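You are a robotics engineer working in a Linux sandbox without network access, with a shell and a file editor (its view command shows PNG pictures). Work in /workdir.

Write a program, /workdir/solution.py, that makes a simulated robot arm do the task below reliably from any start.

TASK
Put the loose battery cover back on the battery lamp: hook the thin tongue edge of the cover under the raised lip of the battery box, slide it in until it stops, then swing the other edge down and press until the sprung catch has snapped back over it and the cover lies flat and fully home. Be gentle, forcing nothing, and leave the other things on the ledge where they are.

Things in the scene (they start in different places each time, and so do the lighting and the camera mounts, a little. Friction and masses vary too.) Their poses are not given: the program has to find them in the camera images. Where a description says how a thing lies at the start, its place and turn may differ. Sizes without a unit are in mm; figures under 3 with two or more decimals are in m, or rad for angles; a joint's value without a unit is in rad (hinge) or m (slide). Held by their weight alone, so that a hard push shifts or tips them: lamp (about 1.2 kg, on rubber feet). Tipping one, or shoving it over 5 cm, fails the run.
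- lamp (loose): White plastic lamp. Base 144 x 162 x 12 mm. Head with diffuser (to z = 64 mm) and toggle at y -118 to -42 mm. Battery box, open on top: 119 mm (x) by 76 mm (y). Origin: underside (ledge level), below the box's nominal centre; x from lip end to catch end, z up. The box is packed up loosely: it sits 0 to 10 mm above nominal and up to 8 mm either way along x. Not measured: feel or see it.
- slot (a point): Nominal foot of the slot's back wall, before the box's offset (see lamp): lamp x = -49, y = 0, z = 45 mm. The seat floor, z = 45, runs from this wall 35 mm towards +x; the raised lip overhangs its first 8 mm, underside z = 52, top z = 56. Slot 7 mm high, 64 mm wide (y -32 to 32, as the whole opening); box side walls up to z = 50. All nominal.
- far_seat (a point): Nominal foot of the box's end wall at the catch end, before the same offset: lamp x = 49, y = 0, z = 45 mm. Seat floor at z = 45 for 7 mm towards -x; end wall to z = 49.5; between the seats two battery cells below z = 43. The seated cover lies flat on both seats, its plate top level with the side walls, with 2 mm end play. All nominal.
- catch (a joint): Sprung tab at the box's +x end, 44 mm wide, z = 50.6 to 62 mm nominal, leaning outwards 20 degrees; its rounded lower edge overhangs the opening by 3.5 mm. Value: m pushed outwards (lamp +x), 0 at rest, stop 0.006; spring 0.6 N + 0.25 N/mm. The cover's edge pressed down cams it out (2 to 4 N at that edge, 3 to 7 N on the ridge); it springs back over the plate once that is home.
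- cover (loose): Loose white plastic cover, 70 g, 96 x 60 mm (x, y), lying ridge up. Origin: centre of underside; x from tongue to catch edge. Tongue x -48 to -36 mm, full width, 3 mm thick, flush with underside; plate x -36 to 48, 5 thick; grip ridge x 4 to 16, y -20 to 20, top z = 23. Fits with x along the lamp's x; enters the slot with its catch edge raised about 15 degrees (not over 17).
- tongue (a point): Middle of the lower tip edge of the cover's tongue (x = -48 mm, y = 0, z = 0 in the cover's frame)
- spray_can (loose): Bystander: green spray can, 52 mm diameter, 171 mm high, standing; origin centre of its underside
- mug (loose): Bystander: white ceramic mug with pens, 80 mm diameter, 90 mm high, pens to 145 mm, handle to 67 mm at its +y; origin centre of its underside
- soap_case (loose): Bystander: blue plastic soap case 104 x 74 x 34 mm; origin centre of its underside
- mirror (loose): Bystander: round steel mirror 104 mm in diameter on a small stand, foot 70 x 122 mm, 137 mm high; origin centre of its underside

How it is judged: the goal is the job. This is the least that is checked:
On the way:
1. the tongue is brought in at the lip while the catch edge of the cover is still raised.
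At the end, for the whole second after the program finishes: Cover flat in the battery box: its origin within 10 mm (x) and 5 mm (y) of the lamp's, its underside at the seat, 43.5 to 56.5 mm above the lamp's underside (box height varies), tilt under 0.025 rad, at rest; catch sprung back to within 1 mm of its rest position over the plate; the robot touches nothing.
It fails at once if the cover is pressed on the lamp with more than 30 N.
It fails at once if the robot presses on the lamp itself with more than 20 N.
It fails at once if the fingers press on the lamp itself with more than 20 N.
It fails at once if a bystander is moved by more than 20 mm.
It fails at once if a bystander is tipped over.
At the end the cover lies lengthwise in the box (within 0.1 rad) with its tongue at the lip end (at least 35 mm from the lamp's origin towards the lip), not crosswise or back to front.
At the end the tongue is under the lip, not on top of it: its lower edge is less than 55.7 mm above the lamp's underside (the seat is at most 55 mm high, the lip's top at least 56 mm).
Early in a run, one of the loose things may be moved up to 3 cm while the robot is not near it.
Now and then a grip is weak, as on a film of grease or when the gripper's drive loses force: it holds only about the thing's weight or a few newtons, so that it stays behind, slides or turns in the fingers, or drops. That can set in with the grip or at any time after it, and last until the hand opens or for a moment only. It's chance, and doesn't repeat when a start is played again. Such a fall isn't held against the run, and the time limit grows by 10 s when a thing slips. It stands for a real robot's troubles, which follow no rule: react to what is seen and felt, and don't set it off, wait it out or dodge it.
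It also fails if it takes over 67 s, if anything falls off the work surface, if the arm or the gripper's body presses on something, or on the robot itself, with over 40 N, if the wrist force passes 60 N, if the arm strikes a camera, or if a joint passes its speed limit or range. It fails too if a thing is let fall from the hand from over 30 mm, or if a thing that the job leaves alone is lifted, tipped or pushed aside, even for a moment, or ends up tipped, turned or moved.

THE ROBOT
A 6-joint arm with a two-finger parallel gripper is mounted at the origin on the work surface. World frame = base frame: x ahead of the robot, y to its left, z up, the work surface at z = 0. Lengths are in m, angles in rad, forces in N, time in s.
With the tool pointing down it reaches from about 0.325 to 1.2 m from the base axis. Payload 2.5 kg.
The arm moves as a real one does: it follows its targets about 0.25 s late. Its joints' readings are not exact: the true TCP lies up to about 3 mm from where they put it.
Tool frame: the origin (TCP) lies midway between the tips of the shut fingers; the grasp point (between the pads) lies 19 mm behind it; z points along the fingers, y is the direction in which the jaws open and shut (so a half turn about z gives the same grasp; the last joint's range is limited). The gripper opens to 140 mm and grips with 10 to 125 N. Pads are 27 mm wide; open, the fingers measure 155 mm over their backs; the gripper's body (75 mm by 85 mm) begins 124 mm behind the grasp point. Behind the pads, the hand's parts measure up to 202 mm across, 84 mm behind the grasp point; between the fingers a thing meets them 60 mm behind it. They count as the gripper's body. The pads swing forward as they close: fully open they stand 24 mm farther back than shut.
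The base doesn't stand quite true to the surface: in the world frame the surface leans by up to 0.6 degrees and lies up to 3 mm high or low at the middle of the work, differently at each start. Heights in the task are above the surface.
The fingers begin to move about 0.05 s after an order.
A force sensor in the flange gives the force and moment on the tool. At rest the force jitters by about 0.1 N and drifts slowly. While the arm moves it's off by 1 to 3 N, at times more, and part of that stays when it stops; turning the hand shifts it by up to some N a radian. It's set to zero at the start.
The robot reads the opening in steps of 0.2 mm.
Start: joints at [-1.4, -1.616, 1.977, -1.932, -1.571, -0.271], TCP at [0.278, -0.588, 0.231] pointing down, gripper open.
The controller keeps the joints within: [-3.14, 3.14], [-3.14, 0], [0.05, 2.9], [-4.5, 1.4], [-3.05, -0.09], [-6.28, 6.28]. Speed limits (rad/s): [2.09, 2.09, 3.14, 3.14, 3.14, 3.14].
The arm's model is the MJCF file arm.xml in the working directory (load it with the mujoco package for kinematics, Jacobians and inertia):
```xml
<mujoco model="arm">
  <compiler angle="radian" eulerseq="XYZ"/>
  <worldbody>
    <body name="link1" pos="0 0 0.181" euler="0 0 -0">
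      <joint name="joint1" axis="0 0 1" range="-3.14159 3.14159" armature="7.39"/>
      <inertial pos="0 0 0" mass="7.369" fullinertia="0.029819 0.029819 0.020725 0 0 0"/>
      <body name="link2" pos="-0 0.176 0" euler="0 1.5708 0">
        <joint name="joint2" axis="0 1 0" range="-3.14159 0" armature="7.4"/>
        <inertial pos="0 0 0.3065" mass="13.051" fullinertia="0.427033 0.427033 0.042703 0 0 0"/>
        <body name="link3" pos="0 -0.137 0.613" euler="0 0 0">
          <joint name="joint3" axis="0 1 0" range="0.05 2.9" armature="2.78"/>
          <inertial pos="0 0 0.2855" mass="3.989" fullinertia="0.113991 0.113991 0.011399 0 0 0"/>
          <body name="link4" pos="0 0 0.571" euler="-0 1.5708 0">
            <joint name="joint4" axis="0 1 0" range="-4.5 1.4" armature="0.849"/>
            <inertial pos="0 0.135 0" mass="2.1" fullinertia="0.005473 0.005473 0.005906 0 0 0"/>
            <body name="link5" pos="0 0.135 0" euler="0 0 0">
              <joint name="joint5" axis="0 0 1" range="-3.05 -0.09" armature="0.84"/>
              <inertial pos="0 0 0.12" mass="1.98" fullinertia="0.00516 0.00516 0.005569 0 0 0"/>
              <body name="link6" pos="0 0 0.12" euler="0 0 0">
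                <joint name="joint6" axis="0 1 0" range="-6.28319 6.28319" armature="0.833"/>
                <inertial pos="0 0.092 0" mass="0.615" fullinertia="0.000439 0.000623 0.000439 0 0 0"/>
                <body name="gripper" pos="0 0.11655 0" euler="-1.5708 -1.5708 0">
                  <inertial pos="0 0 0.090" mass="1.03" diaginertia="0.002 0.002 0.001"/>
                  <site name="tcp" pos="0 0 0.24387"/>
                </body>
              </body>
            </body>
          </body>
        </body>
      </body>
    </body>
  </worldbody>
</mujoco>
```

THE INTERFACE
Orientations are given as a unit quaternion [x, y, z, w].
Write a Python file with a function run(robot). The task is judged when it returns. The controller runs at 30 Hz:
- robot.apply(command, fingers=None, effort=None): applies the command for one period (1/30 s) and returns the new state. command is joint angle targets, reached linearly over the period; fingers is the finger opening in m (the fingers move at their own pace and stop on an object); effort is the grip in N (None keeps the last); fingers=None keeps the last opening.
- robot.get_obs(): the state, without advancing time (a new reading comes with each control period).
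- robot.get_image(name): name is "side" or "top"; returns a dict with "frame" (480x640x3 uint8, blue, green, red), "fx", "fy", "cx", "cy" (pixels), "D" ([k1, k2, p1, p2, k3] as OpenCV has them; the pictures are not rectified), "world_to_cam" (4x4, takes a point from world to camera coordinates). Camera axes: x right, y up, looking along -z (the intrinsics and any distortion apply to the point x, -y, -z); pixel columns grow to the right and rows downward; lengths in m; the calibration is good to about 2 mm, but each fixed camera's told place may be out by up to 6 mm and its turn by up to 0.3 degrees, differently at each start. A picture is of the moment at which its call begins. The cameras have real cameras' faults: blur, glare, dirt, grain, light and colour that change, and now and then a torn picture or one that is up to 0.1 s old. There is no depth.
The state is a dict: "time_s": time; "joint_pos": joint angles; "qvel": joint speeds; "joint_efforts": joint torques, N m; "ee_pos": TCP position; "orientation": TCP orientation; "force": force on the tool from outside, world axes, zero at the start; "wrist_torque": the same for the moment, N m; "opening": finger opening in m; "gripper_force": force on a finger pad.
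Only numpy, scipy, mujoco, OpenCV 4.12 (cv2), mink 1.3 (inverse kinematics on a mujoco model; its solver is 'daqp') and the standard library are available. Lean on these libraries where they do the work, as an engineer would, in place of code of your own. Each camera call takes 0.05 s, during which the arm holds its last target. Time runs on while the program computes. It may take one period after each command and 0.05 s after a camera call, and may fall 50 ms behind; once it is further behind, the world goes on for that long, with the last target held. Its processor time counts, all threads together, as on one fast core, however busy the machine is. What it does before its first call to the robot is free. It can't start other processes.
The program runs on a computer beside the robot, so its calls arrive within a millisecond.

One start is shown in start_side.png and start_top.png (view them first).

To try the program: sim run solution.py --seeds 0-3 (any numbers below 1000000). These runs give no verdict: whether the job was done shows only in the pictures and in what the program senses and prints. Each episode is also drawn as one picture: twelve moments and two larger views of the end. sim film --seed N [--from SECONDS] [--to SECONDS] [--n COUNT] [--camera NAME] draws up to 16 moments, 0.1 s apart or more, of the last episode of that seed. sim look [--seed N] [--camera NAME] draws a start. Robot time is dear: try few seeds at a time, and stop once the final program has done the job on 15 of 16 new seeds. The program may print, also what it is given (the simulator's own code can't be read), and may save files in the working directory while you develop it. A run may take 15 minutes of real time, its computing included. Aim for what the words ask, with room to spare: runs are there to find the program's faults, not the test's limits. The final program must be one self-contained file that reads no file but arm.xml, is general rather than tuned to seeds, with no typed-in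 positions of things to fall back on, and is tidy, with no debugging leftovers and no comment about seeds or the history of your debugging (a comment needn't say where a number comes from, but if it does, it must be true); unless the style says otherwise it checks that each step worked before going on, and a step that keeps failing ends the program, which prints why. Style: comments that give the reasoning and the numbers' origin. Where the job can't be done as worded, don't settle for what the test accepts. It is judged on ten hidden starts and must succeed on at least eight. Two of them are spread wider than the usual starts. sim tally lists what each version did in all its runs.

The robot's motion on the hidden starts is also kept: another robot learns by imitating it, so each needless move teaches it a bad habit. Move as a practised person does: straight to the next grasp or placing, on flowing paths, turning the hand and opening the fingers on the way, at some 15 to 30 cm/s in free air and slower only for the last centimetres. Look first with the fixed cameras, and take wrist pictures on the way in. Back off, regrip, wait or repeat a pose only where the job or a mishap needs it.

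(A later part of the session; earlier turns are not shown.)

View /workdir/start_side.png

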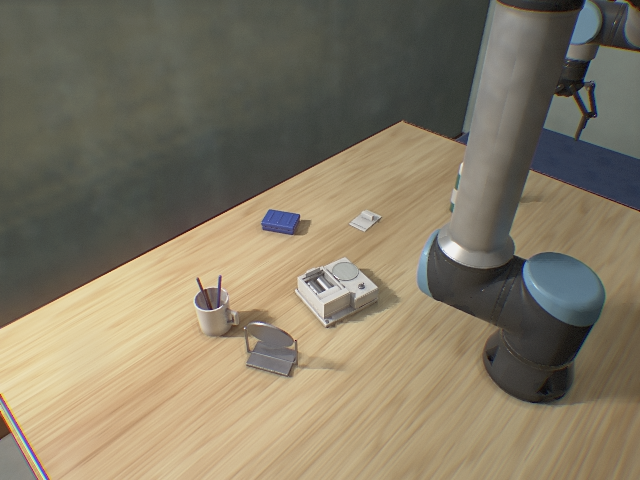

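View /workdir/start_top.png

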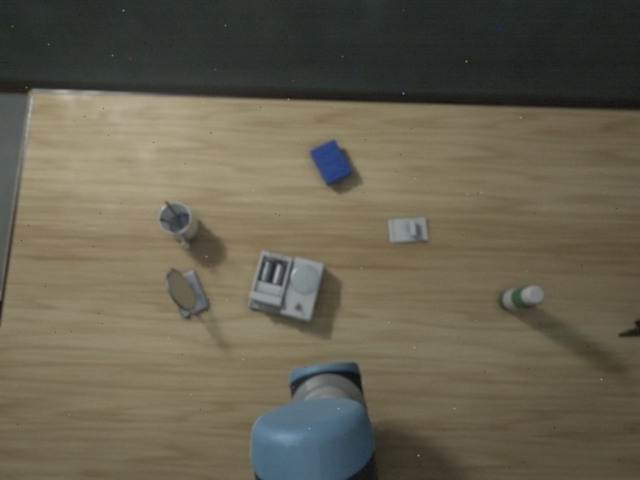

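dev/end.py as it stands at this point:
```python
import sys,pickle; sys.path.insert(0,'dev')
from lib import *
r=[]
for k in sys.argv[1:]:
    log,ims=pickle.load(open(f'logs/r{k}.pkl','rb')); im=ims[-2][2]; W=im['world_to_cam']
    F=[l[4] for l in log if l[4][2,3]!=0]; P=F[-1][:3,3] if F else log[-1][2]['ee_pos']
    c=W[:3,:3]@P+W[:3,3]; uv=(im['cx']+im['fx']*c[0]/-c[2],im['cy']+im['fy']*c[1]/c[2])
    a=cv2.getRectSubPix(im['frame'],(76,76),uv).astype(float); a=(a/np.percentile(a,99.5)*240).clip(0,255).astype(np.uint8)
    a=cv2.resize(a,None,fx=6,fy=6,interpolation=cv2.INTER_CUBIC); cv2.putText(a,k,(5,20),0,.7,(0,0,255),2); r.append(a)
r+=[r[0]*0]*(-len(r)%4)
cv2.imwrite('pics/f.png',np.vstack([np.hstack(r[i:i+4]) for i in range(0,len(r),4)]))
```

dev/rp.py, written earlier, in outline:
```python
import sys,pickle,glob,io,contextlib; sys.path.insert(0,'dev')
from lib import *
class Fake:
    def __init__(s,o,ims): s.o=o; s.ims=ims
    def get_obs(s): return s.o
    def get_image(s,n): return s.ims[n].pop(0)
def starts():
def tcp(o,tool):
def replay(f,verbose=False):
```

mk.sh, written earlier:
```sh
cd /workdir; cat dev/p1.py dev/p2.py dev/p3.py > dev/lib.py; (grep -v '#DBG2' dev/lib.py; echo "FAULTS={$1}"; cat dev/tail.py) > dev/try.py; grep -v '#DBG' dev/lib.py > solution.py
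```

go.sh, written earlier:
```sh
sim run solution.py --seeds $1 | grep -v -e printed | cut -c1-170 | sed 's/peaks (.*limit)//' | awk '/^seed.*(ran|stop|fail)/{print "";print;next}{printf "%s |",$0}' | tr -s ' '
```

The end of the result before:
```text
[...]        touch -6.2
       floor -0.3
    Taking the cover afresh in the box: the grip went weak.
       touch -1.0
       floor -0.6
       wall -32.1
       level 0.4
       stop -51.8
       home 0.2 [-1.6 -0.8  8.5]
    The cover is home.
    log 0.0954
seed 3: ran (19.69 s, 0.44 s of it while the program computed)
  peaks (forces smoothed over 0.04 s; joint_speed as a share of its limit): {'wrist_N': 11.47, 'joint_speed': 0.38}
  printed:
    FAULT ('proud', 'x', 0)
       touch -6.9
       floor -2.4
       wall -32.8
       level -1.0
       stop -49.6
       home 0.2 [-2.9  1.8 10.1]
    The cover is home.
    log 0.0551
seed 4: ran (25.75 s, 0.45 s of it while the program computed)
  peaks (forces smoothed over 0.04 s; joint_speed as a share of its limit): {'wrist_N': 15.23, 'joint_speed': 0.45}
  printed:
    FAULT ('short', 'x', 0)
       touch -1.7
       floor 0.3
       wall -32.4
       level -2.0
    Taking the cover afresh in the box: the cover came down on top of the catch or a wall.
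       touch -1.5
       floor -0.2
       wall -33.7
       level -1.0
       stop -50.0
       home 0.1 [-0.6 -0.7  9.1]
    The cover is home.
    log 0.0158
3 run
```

```bash
cd /workdir && python dev/end.py 0.0766 0.0954 0.0551 0.0158; sh dev/mk.sh; awk 'length>120' solution.py; grep -c DBG solution.py; md5sum solution.py; sh dev/go.sh 400-407
```

View /workdir/pics/f.png

```text
0
d4243c44e04e685d4c4b63c048bba500  solution.py

seed 400: ran (23.11 s, 0.46 s of it while the program computed)
 : {'wrist_N': 9.87, 'joint_speed': 0.31} | The grip is failing: setting the cover down to take it afresh. | The cover is home. |
seed 401: ran (18.82 s, 0.47 s of it while the program computed)
 : {'wrist_N': 10.54, 'joint_speed': 0.25} | The cover is home. |
seed 402: ran (20.35 s, 0.55 s of it while the program computed)
 : {'wrist_N': 8.54, 'joint_speed': 0.36} | The cover is home. |
seed 403: ran (18.72 s, 0.44 s of it while the program computed)
 : {'wrist_N': 11.44, 'joint_speed': 0.37} | The cover is home. |
seed 404: ran (19.25 s, 0.43 s of it while the program computed)
 : {'wrist_N': 11.02, 'joint_speed': 0.49} | The cover is home. |
seed 405: ran (19.97 s, 0.45 s of it while the program computed)
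 : {'wrist_N': 9.96, 'joint_speed': 0.29} | The cover is home. |
seed 406: ran (18.37 s, 0.56 s of it while the program computed)
 : {'wrist_N': 10.47, 'joint_speed': 0.48} | The cover is home. |
seed 407: ran (18.37 s, 0.72 s of it while the program computed)
 : {'wrist_N': 9.09, 'joint_speed': 0.51} | The cover is home. |seed 400 drawn, picture: /workdir/pics/film_110_400.png |seed 401 drawn, picture: /workdir/pics/film_110_401.png |seed 402 drawn, picture: /workdir/pics/film_110_402.png |seed 403 drawn, picture: /workdir/pics/film_110_403.png |seed 404 drawn, picture: /workdir/pics/film_110_404.png |seed 405 drawn, picture: /workdir/pics/film_110_405.png |seed 406 drawn, picture: /workdir/pics/film_110_406.png |seed 407 drawn, picture: /workdir/pics/film_110_407.png |8 run |
```

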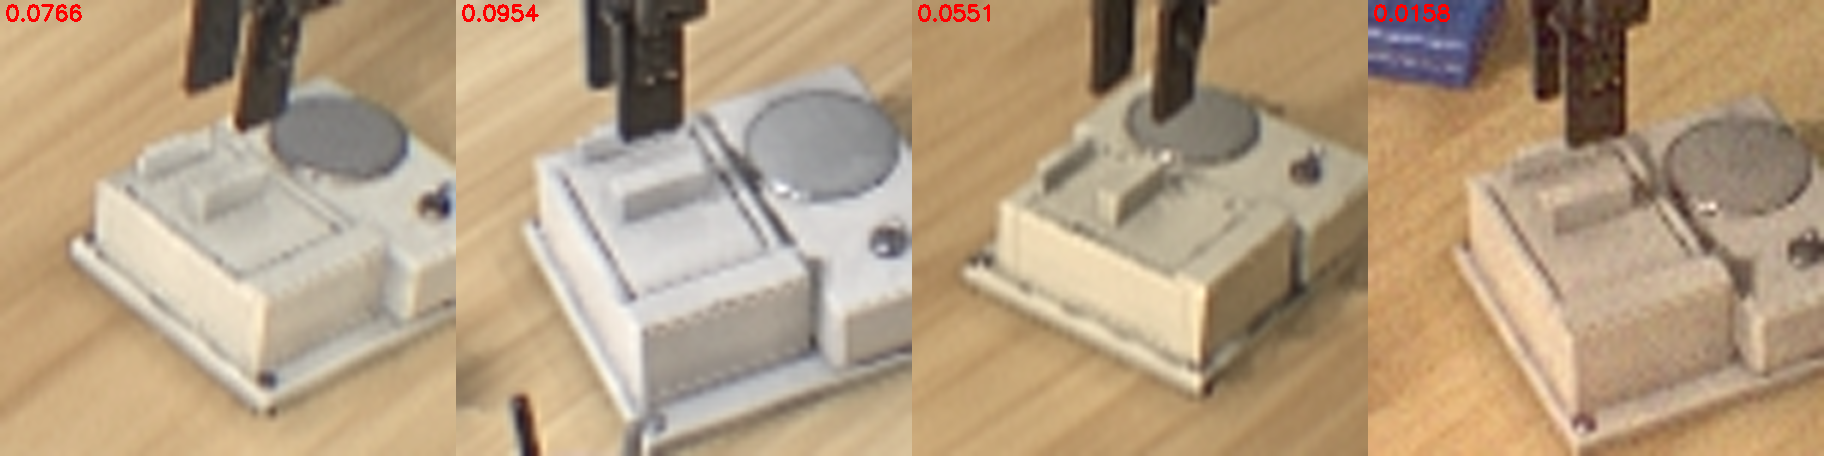

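```bash
cd /workdir && sh dev/go.sh 408-415 | sed 's/|seed [0-9]* drawn.*//'; echo; sim tally | tail -7; python - <<'E'
import cv2,glob,numpy as np
for part,rng in enumerate([range(400,408),range(408,416)]):
    ims=[]
    for s in rng:
        f=sorted(glob.glob(f'/workdir/pics/film_*_{s}.png'))[-1]
        im=cv2.imread(f)[675:,600:][110:300,170:470]
        im=cv2.resize(im,None,fx=2.2,fy=2.2,interpolation=cv2.INTER_CUBIC).astype(np.float32)
        im=np.clip(im*235/np.percentile(im,99.5),0,255).astype(np.uint8)
        cv2.putText(im,str(s),(5,25),0,0.9,(0,0,255),2); ims.append(im)
    ims.append(ims[0]*0)
    cv2.imwrite(f'/workdir/pics/ends{part}.png',np.vstack([np.hstack(ims[i:i+3]) for i in (0,3,6)]))
E
```

View /workdir/pics/ends0.png

View /workdir/pics/ends1.png

```text

seed 408: ran (18.77 s, 0.46 s of it while the program computed)
 : {'wrist_N': 13.34, 'joint_speed': 0.28} | The cover is home. |
seed 409: stopped at 3.73 s: the force at the wrist passed 60 N (3.73 s, 0.8 s of it while the program computed)
 : {'wrist_N': 61.98, 'joint_speed': 0.31} | Trying again: the hand ran into something. |
seed 410: ran (18.99 s, 0.54 s of it while the program computed)
 : {'wrist_N': 13.0, 'joint_speed': 0.58} | The cover is home. |
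seed 411: ran (19.77 s, 0.69 s of it while the program computed)
 : {'wrist_N': 11.78, 'joint_speed': 0.33} | The cover is home. |
seed 412: ran (18.65 s, 0.38 s of it while the program computed)
 : {'wrist_N': 10.04, 'joint_speed': 0.54} | The cover is home. |
seed 413: ran (23.07 s, 0.36 s of it while the program computed)
 : {'wrist_N': 17.59, 'joint_speed': 0.68} | Taking the cover afresh in the box: the tongue does not lie level between the walls. | The cover is home. |
seed 414: ran (18.54 s, 0.42 s of it while the program computed)
 : {'wrist_N': 10.08, 'joint_speed': 0.58} | The cover is home. |
seed 415: ran (18.87 s, 0.91 s of it while the program computed)
 : {'wrist_N': 13.79, 'joint_speed': 0.24} | The cover is home. 
version 10, dev/try.py: 3 runs, on seeds 2-4; peak wrist force 17 N, highest fall 1 mm, largest shift of a thing to be left alone 0 mm
version 11, solution.py: 7 runs, on seeds 212,300-305; peak wrist force 14 N, highest fall 2 mm, largest shift of a thing to be left alone 0 mm
version 12, dev/try.py: 1 runs, on seeds 300; peak wrist force 11 N, highest fall 0 mm, largest shift of a thing to be left alone 0 mm
version 13, dev/try.py: 1 runs, on seeds 300; peak wrist force 13 N, highest fall 1 mm, largest shift of a thing to be left alone 0 mm
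version 14, dev/try.py: 2 runs, on seeds 2,300; peak wrist force 27 N, highest fall 1 mm, largest shift of a thing to be left alone 0 mm
version 15, dev/try.py: 4 runs, on seeds 2-4,300; peak wrist force 15 N, highest fall 1 mm, largest shift of a thing to be left alone 0 mm
version 16, solution.py as it stands: 16 runs, on seeds 400-415; peak wrist force 62 N, highest fall 2 mm, largest shift of a thing to be left alone 0 mm
```

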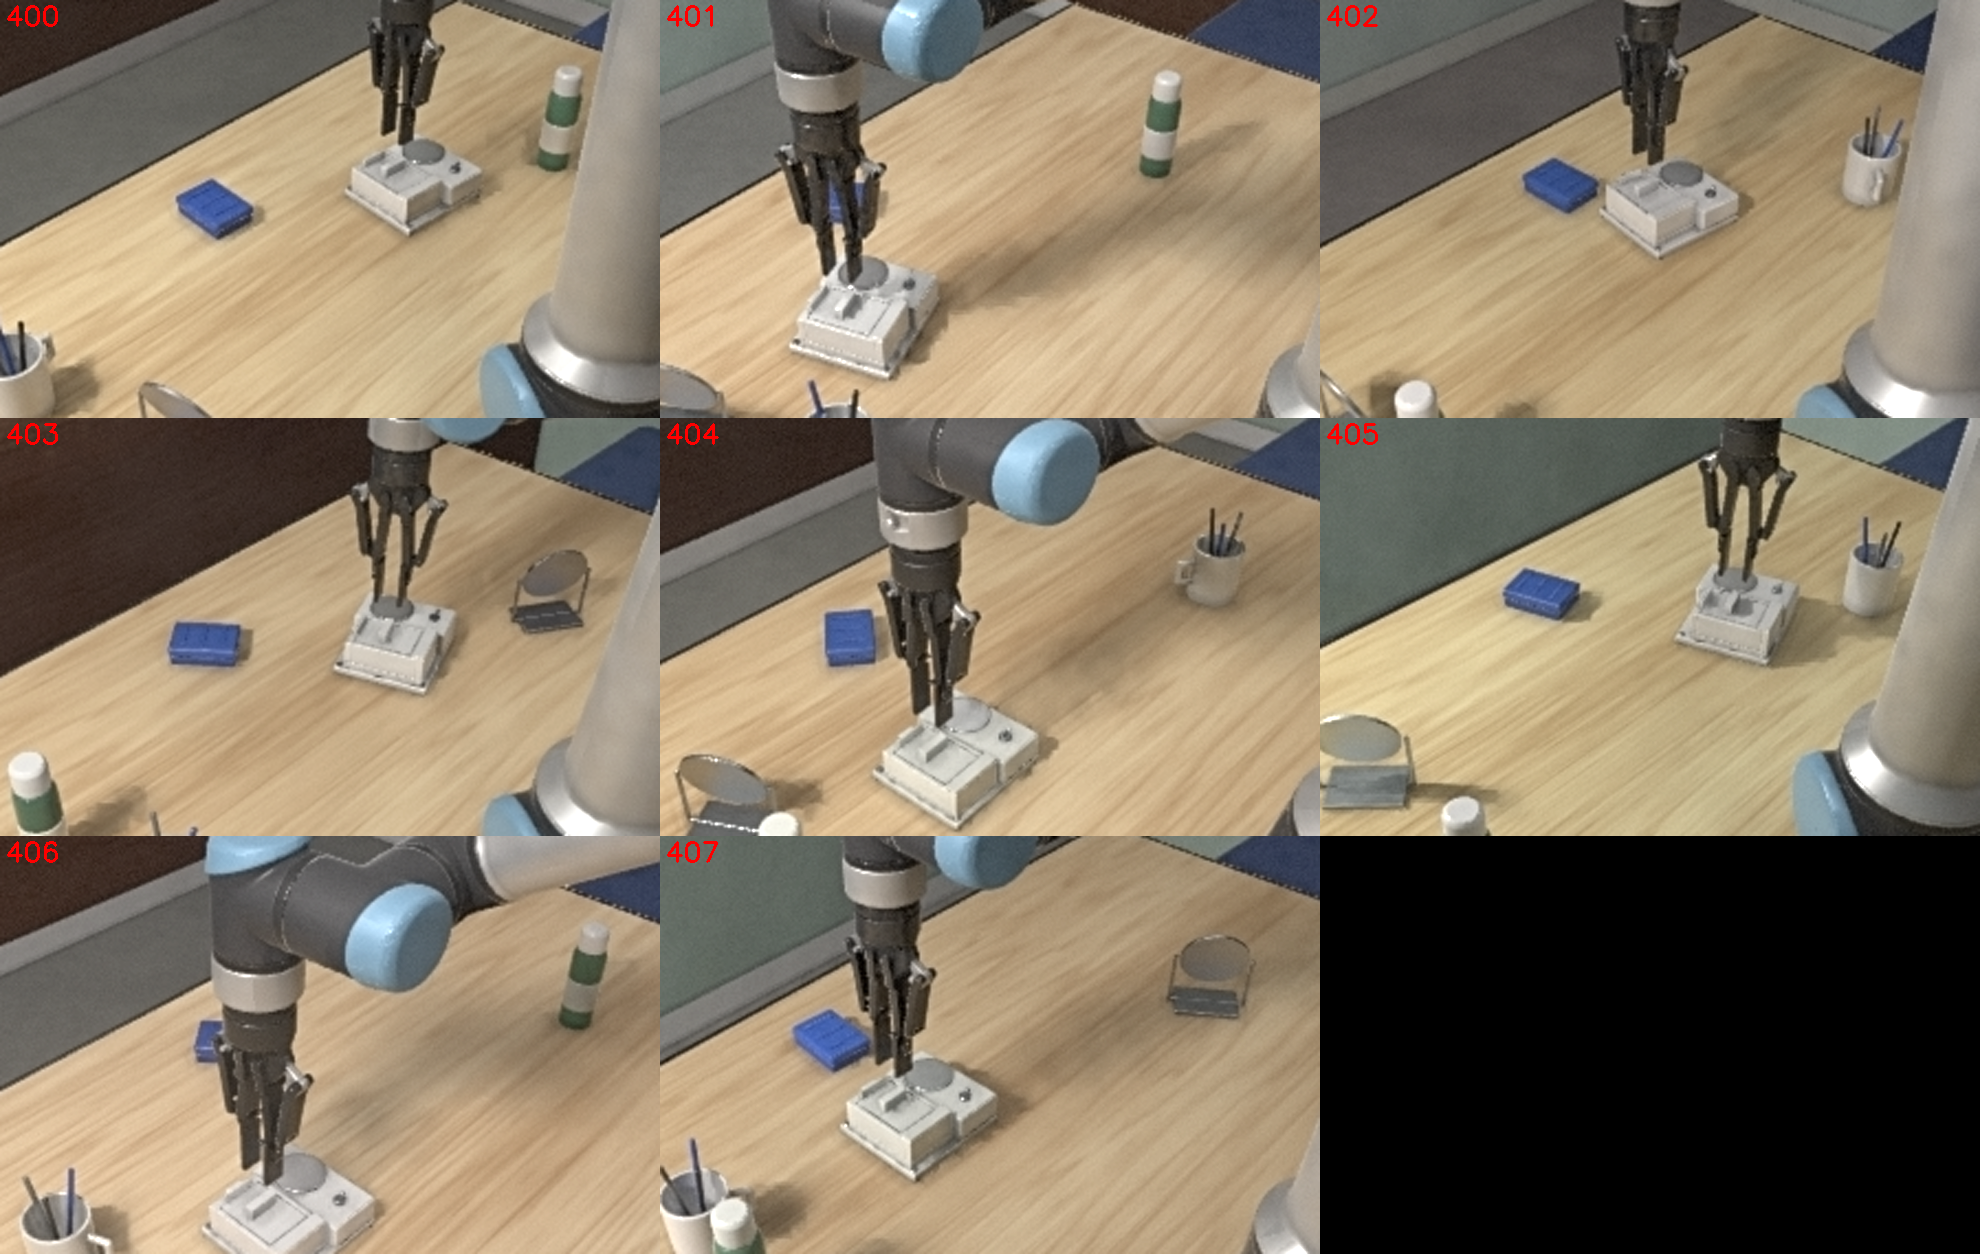

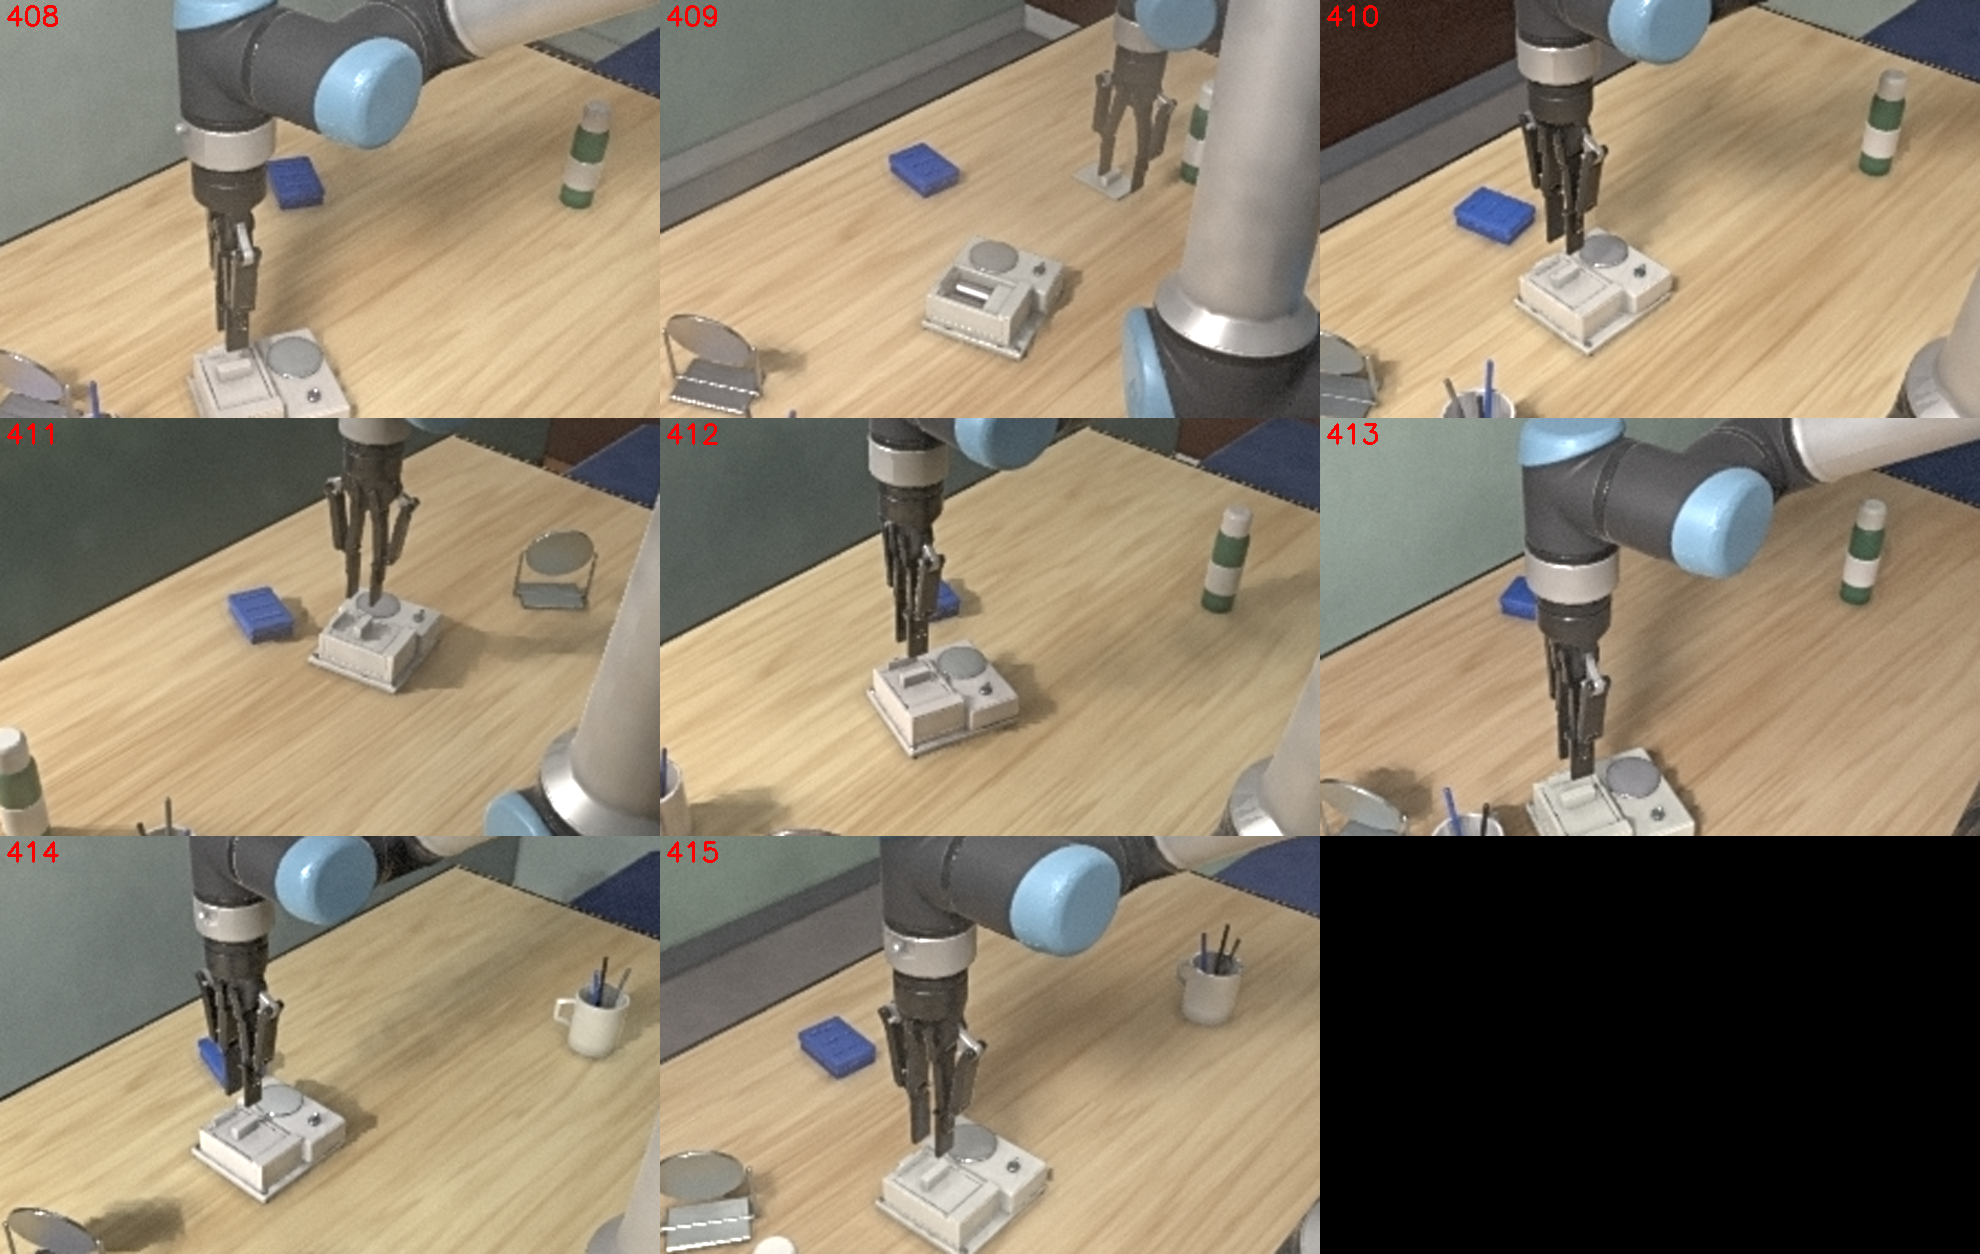

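```bash
cd /workdir && sim run dev/try.py --seeds 409 | cut -c1-170; ls -t logs | head -1
```

```text
seed 409: ran (19.12 s, 0.47 s of it while the program computed)
  peaks (forces smoothed over 0.04 s; joint_speed as a share of its limit): {'wrist_N': 9.58, 'joint_speed': 0.54}
  printed:
       cover [ 540. -310.    0.] sc 0.91 ev -0.02 tint 0.01 ex 0.89 merit 0.78 2
       cover [ 540. -310.    0.] sc 0.91 ev 0.24 tint 0.01 ex 0.96 merit 1.03 2
       follow side [-2 -4] [ 18.3 -11.8  -0.3] 0.96 0.96
       follow side [-2 -4] [ 18.6 -12.1  -0.2] 0.96 0.96
       touch -6.5
       floor -3.4
       wall -33.0
       level -1.6
       stop -50.1
       home 0.1 [-1.2  1.7  9.7]
    The cover is home.
    log 0.0505
seed 409 drawn, picture: /workdir/pics/film_119_409.png
1 run
r0.0505.pkl
```

```bash
cd /workdir && python - <<'E'
import sys; sys.path.insert(0,'dev')
from rp import *
log,ims=pickle.load(open('logs/r0.0505.pkl','rb'))
A=Arm(Fake(ims[0][1],{n:[x[2] for x in ims[:6] if x[0]==n] for n in BLUR}))
S=Scene(A); print(S.cover_at)
for l in log[:100:3]:
    A.tool=l[6]; A.read(l[2]); 
    sh={n: round(float(f.view.clear_of(A)[S.cover.outline(f.view,2)>0].mean()),2) for n,f in S.cover.fits.items()}
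    print('%.2f'%l[2]['time_s'],A.hand[:3,3]/MM, '%.0f'%(np.linalg.norm(A.hand[:3,3]-S.cover_at)/MM),sh,S.cover.best_camera(A))
out=[]
for n,o,im,tool in ims[:1]+ims[3:4]+ims[6:12]:
    print(n,o['time_s'],o['ee_pos']/MM)
    uv=S.views[n].project(S.cover_at).astype(int); c=cv2.resize(im['frame'][uv[1]-50:uv[1]+30,uv[0]-40:uv[0]+40],None,fx=4,fy=4,interpolation=cv2.INTER_CUBIC)
    cv2.putText(c,'%s %.2f'%(n,o['time_s']),(5,20),0,.6,(0,0,255),2); out.append(c)
cv2.imwrite('pics/f.png',np.vstack([np.hstack(out[:4]),np.hstack(out[4:8])]))
E
```

View /workdir/pics/f.png

```bash
cd /workdir && ls pics/film_*_409.png; cp $(ls pics/film_*_409.png | head -1) pics/g.png
```

View /workdir/pics/g.png

```text
   cover [ 540.0 -310.0    0.0] sc 0.91 ev -0.02 tint 0.01 ex 0.89 merit 0.78 2
   cover [ 540.0 -310.0    0.0] sc 0.91 ev 0.24 tint 0.01 ex 0.96 merit 1.03 2
[ 0.5 -0.3  0.0]
0.80 [ 277.9 -587.6  231.2] 455 {'top': 1.0, 'side': 1.0} side
0.90 [ 278.1 -587.4  231.2] 455 {'top': 1.0, 'side': 1.0} side
1.00 [ 279.6 -585.8  231.2] 453 {'top': 1.0, 'side': 1.0} side
1.10 [ 284.1 -580.9  231.2] 447 {'top': 1.0, 'side': 1.0} side
1.20 [ 292.5 -571.7  231.1] 436 {'top': 1.0, 'side': 1.0} side
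1.30 [ 305.2 -557.9  230.9] 420 {'top': 1.0, 'side': 1.0} side
1.40 [ 321.0 -540.7  230.4] 401 {'top': 1.0, 'side': 1.0} side
1.50 [ 338.5 -521.6  229.6] 379 {'top': 1.0, 'side': 1.0} side
1.65 [ 365.9 -491.4  227.5] 347 {'top': 1.0, 'side': 1.0} side
1.75 [ 384.1 -471.3  225.5] 325 {'top': 1.0, 'side': 1.0} side
1.85 [ 402.6 -450.8  222.7] 304 {'top': 1.0, 'side': 1.0} side
2.00 [ 430.1 -420.2  216.7] 273 {'top': 1.0, 'side': 1.0} side
2.10 [ 447.9 -400.5  211.2] 253 {'top': 1.0, 'side': 1.0} side
2.20 [ 465.4 -381.0  203.8] 233 {'top': 1.0, 'side': 1.0} side
2.35 [ 490.3 -353.5  187.2] 202 {'top': 1.0, 'side': 1.0} side
2.45 [ 504.2 -338.0  172.4] 181 {'top': 0.97, 'side': 1.0} side
2.55 [ 515.9 -325.1  153.0] 157 {'top': 0.63, 'side': 1.0} side
2.70 [ 527.6 -312.1  116.8] 118 {'top': 0.2, 'side': 1.0} side
2.80 [ 531.8 -307.3   91.7] 93 {'top': 0.03, 'side': 1.0} side
2.95 [ 534.5 -303.4   57.7] 59 {'top': 0.0, 'side': 1.0} side
3.05 [ 535.6 -302.7   41.6] 43 {'top': 0.0, 'side': 1.0} side
3.15 [ 539.1 -304.2   30.0] 31 {'top': 0.0, 'side': 1.0} side
3.25 [ 544.0 -307.0   22.1] 23 {'top': 0.0, 'side': 1.0} side
3.35 [ 548.2 -309.6   16.9] 19 {'top': 0.0, 'side': 1.0} side
3.45 [ 550.9 -311.3   13.2] 17 {'top': 0.0, 'side': 1.0} side
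3.55 [ 552.4 -312.2   10.8] 17 {'top': 0.0, 'side': 1.0} side
3.65 [ 553.2 -312.8    9.3] 17 {'top': 0.0, 'side': 1.0} side
3.75 [ 553.6 -313.0    8.3] 16 {'top': 0.0, 'side': 1.0} side
3.85 [ 553.8 -313.1    7.7] 16 {'top': 0.0, 'side': 0.98} side
3.95 [ 553.9 -313.2    7.2] 16 {'top': 0.0, 'side': 0.98} side
4.05 [ 554.0 -313.2    6.8] 16 {'top': 0.0, 'side': 0.98} side
4.15 [ 554.0 -313.2    6.3] 16 {'top': 0.0, 'side': 0.98} side
4.25 [ 554.0 -313.2    5.9] 16 {'top': 0.0, 'side': 0.98} side
4.35 [ 554.0 -313.2    5.5] 16 {'top': 0.0, 'side': 0.98} side
top 0.0 [ 277.9 -587.6  231.2]
side 0.15 [ 277.9 -587.6  231.2]
side 1.5 [ 338.5 -521.6  229.6]
side 1.85 [ 402.6 -450.8  222.7]
side 2.2333 [ 471.1 -374.7  200.8]
side 2.5833 [ 519.1 -321.6  145.7]
side 2.8 [ 531.8 -307.3   91.7]
side 5.9833 [ 554.0 -313.2    4.9]
```

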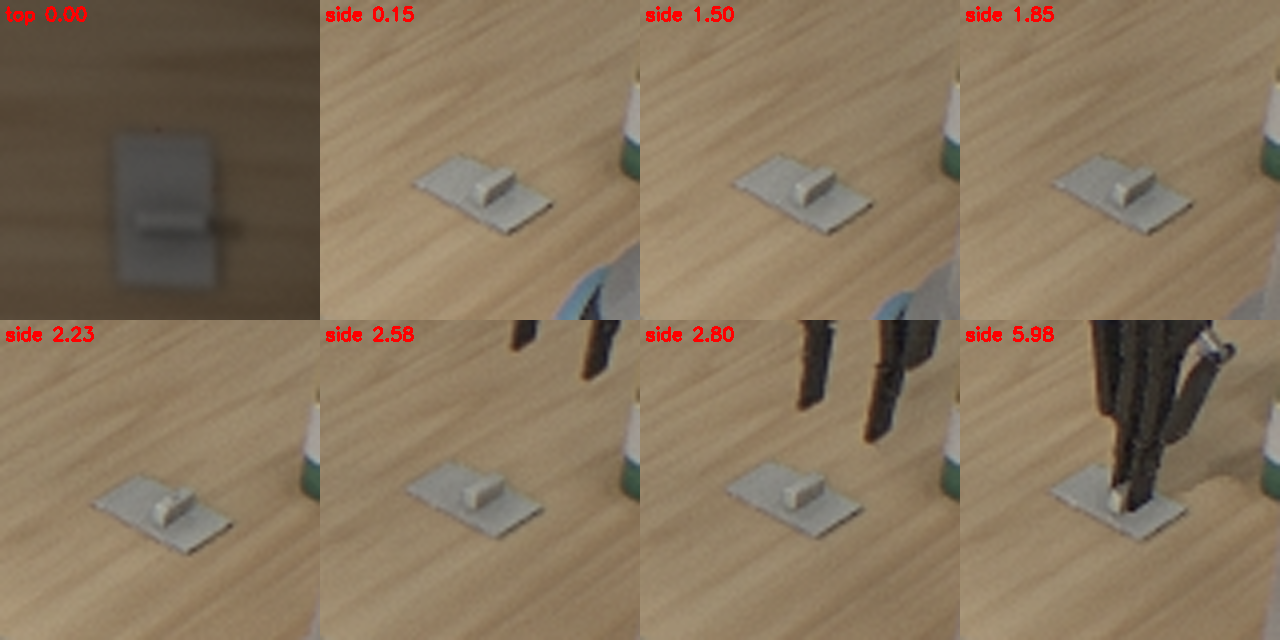

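```text
pics/film_118_409.png
pics/film_119_409.png
```

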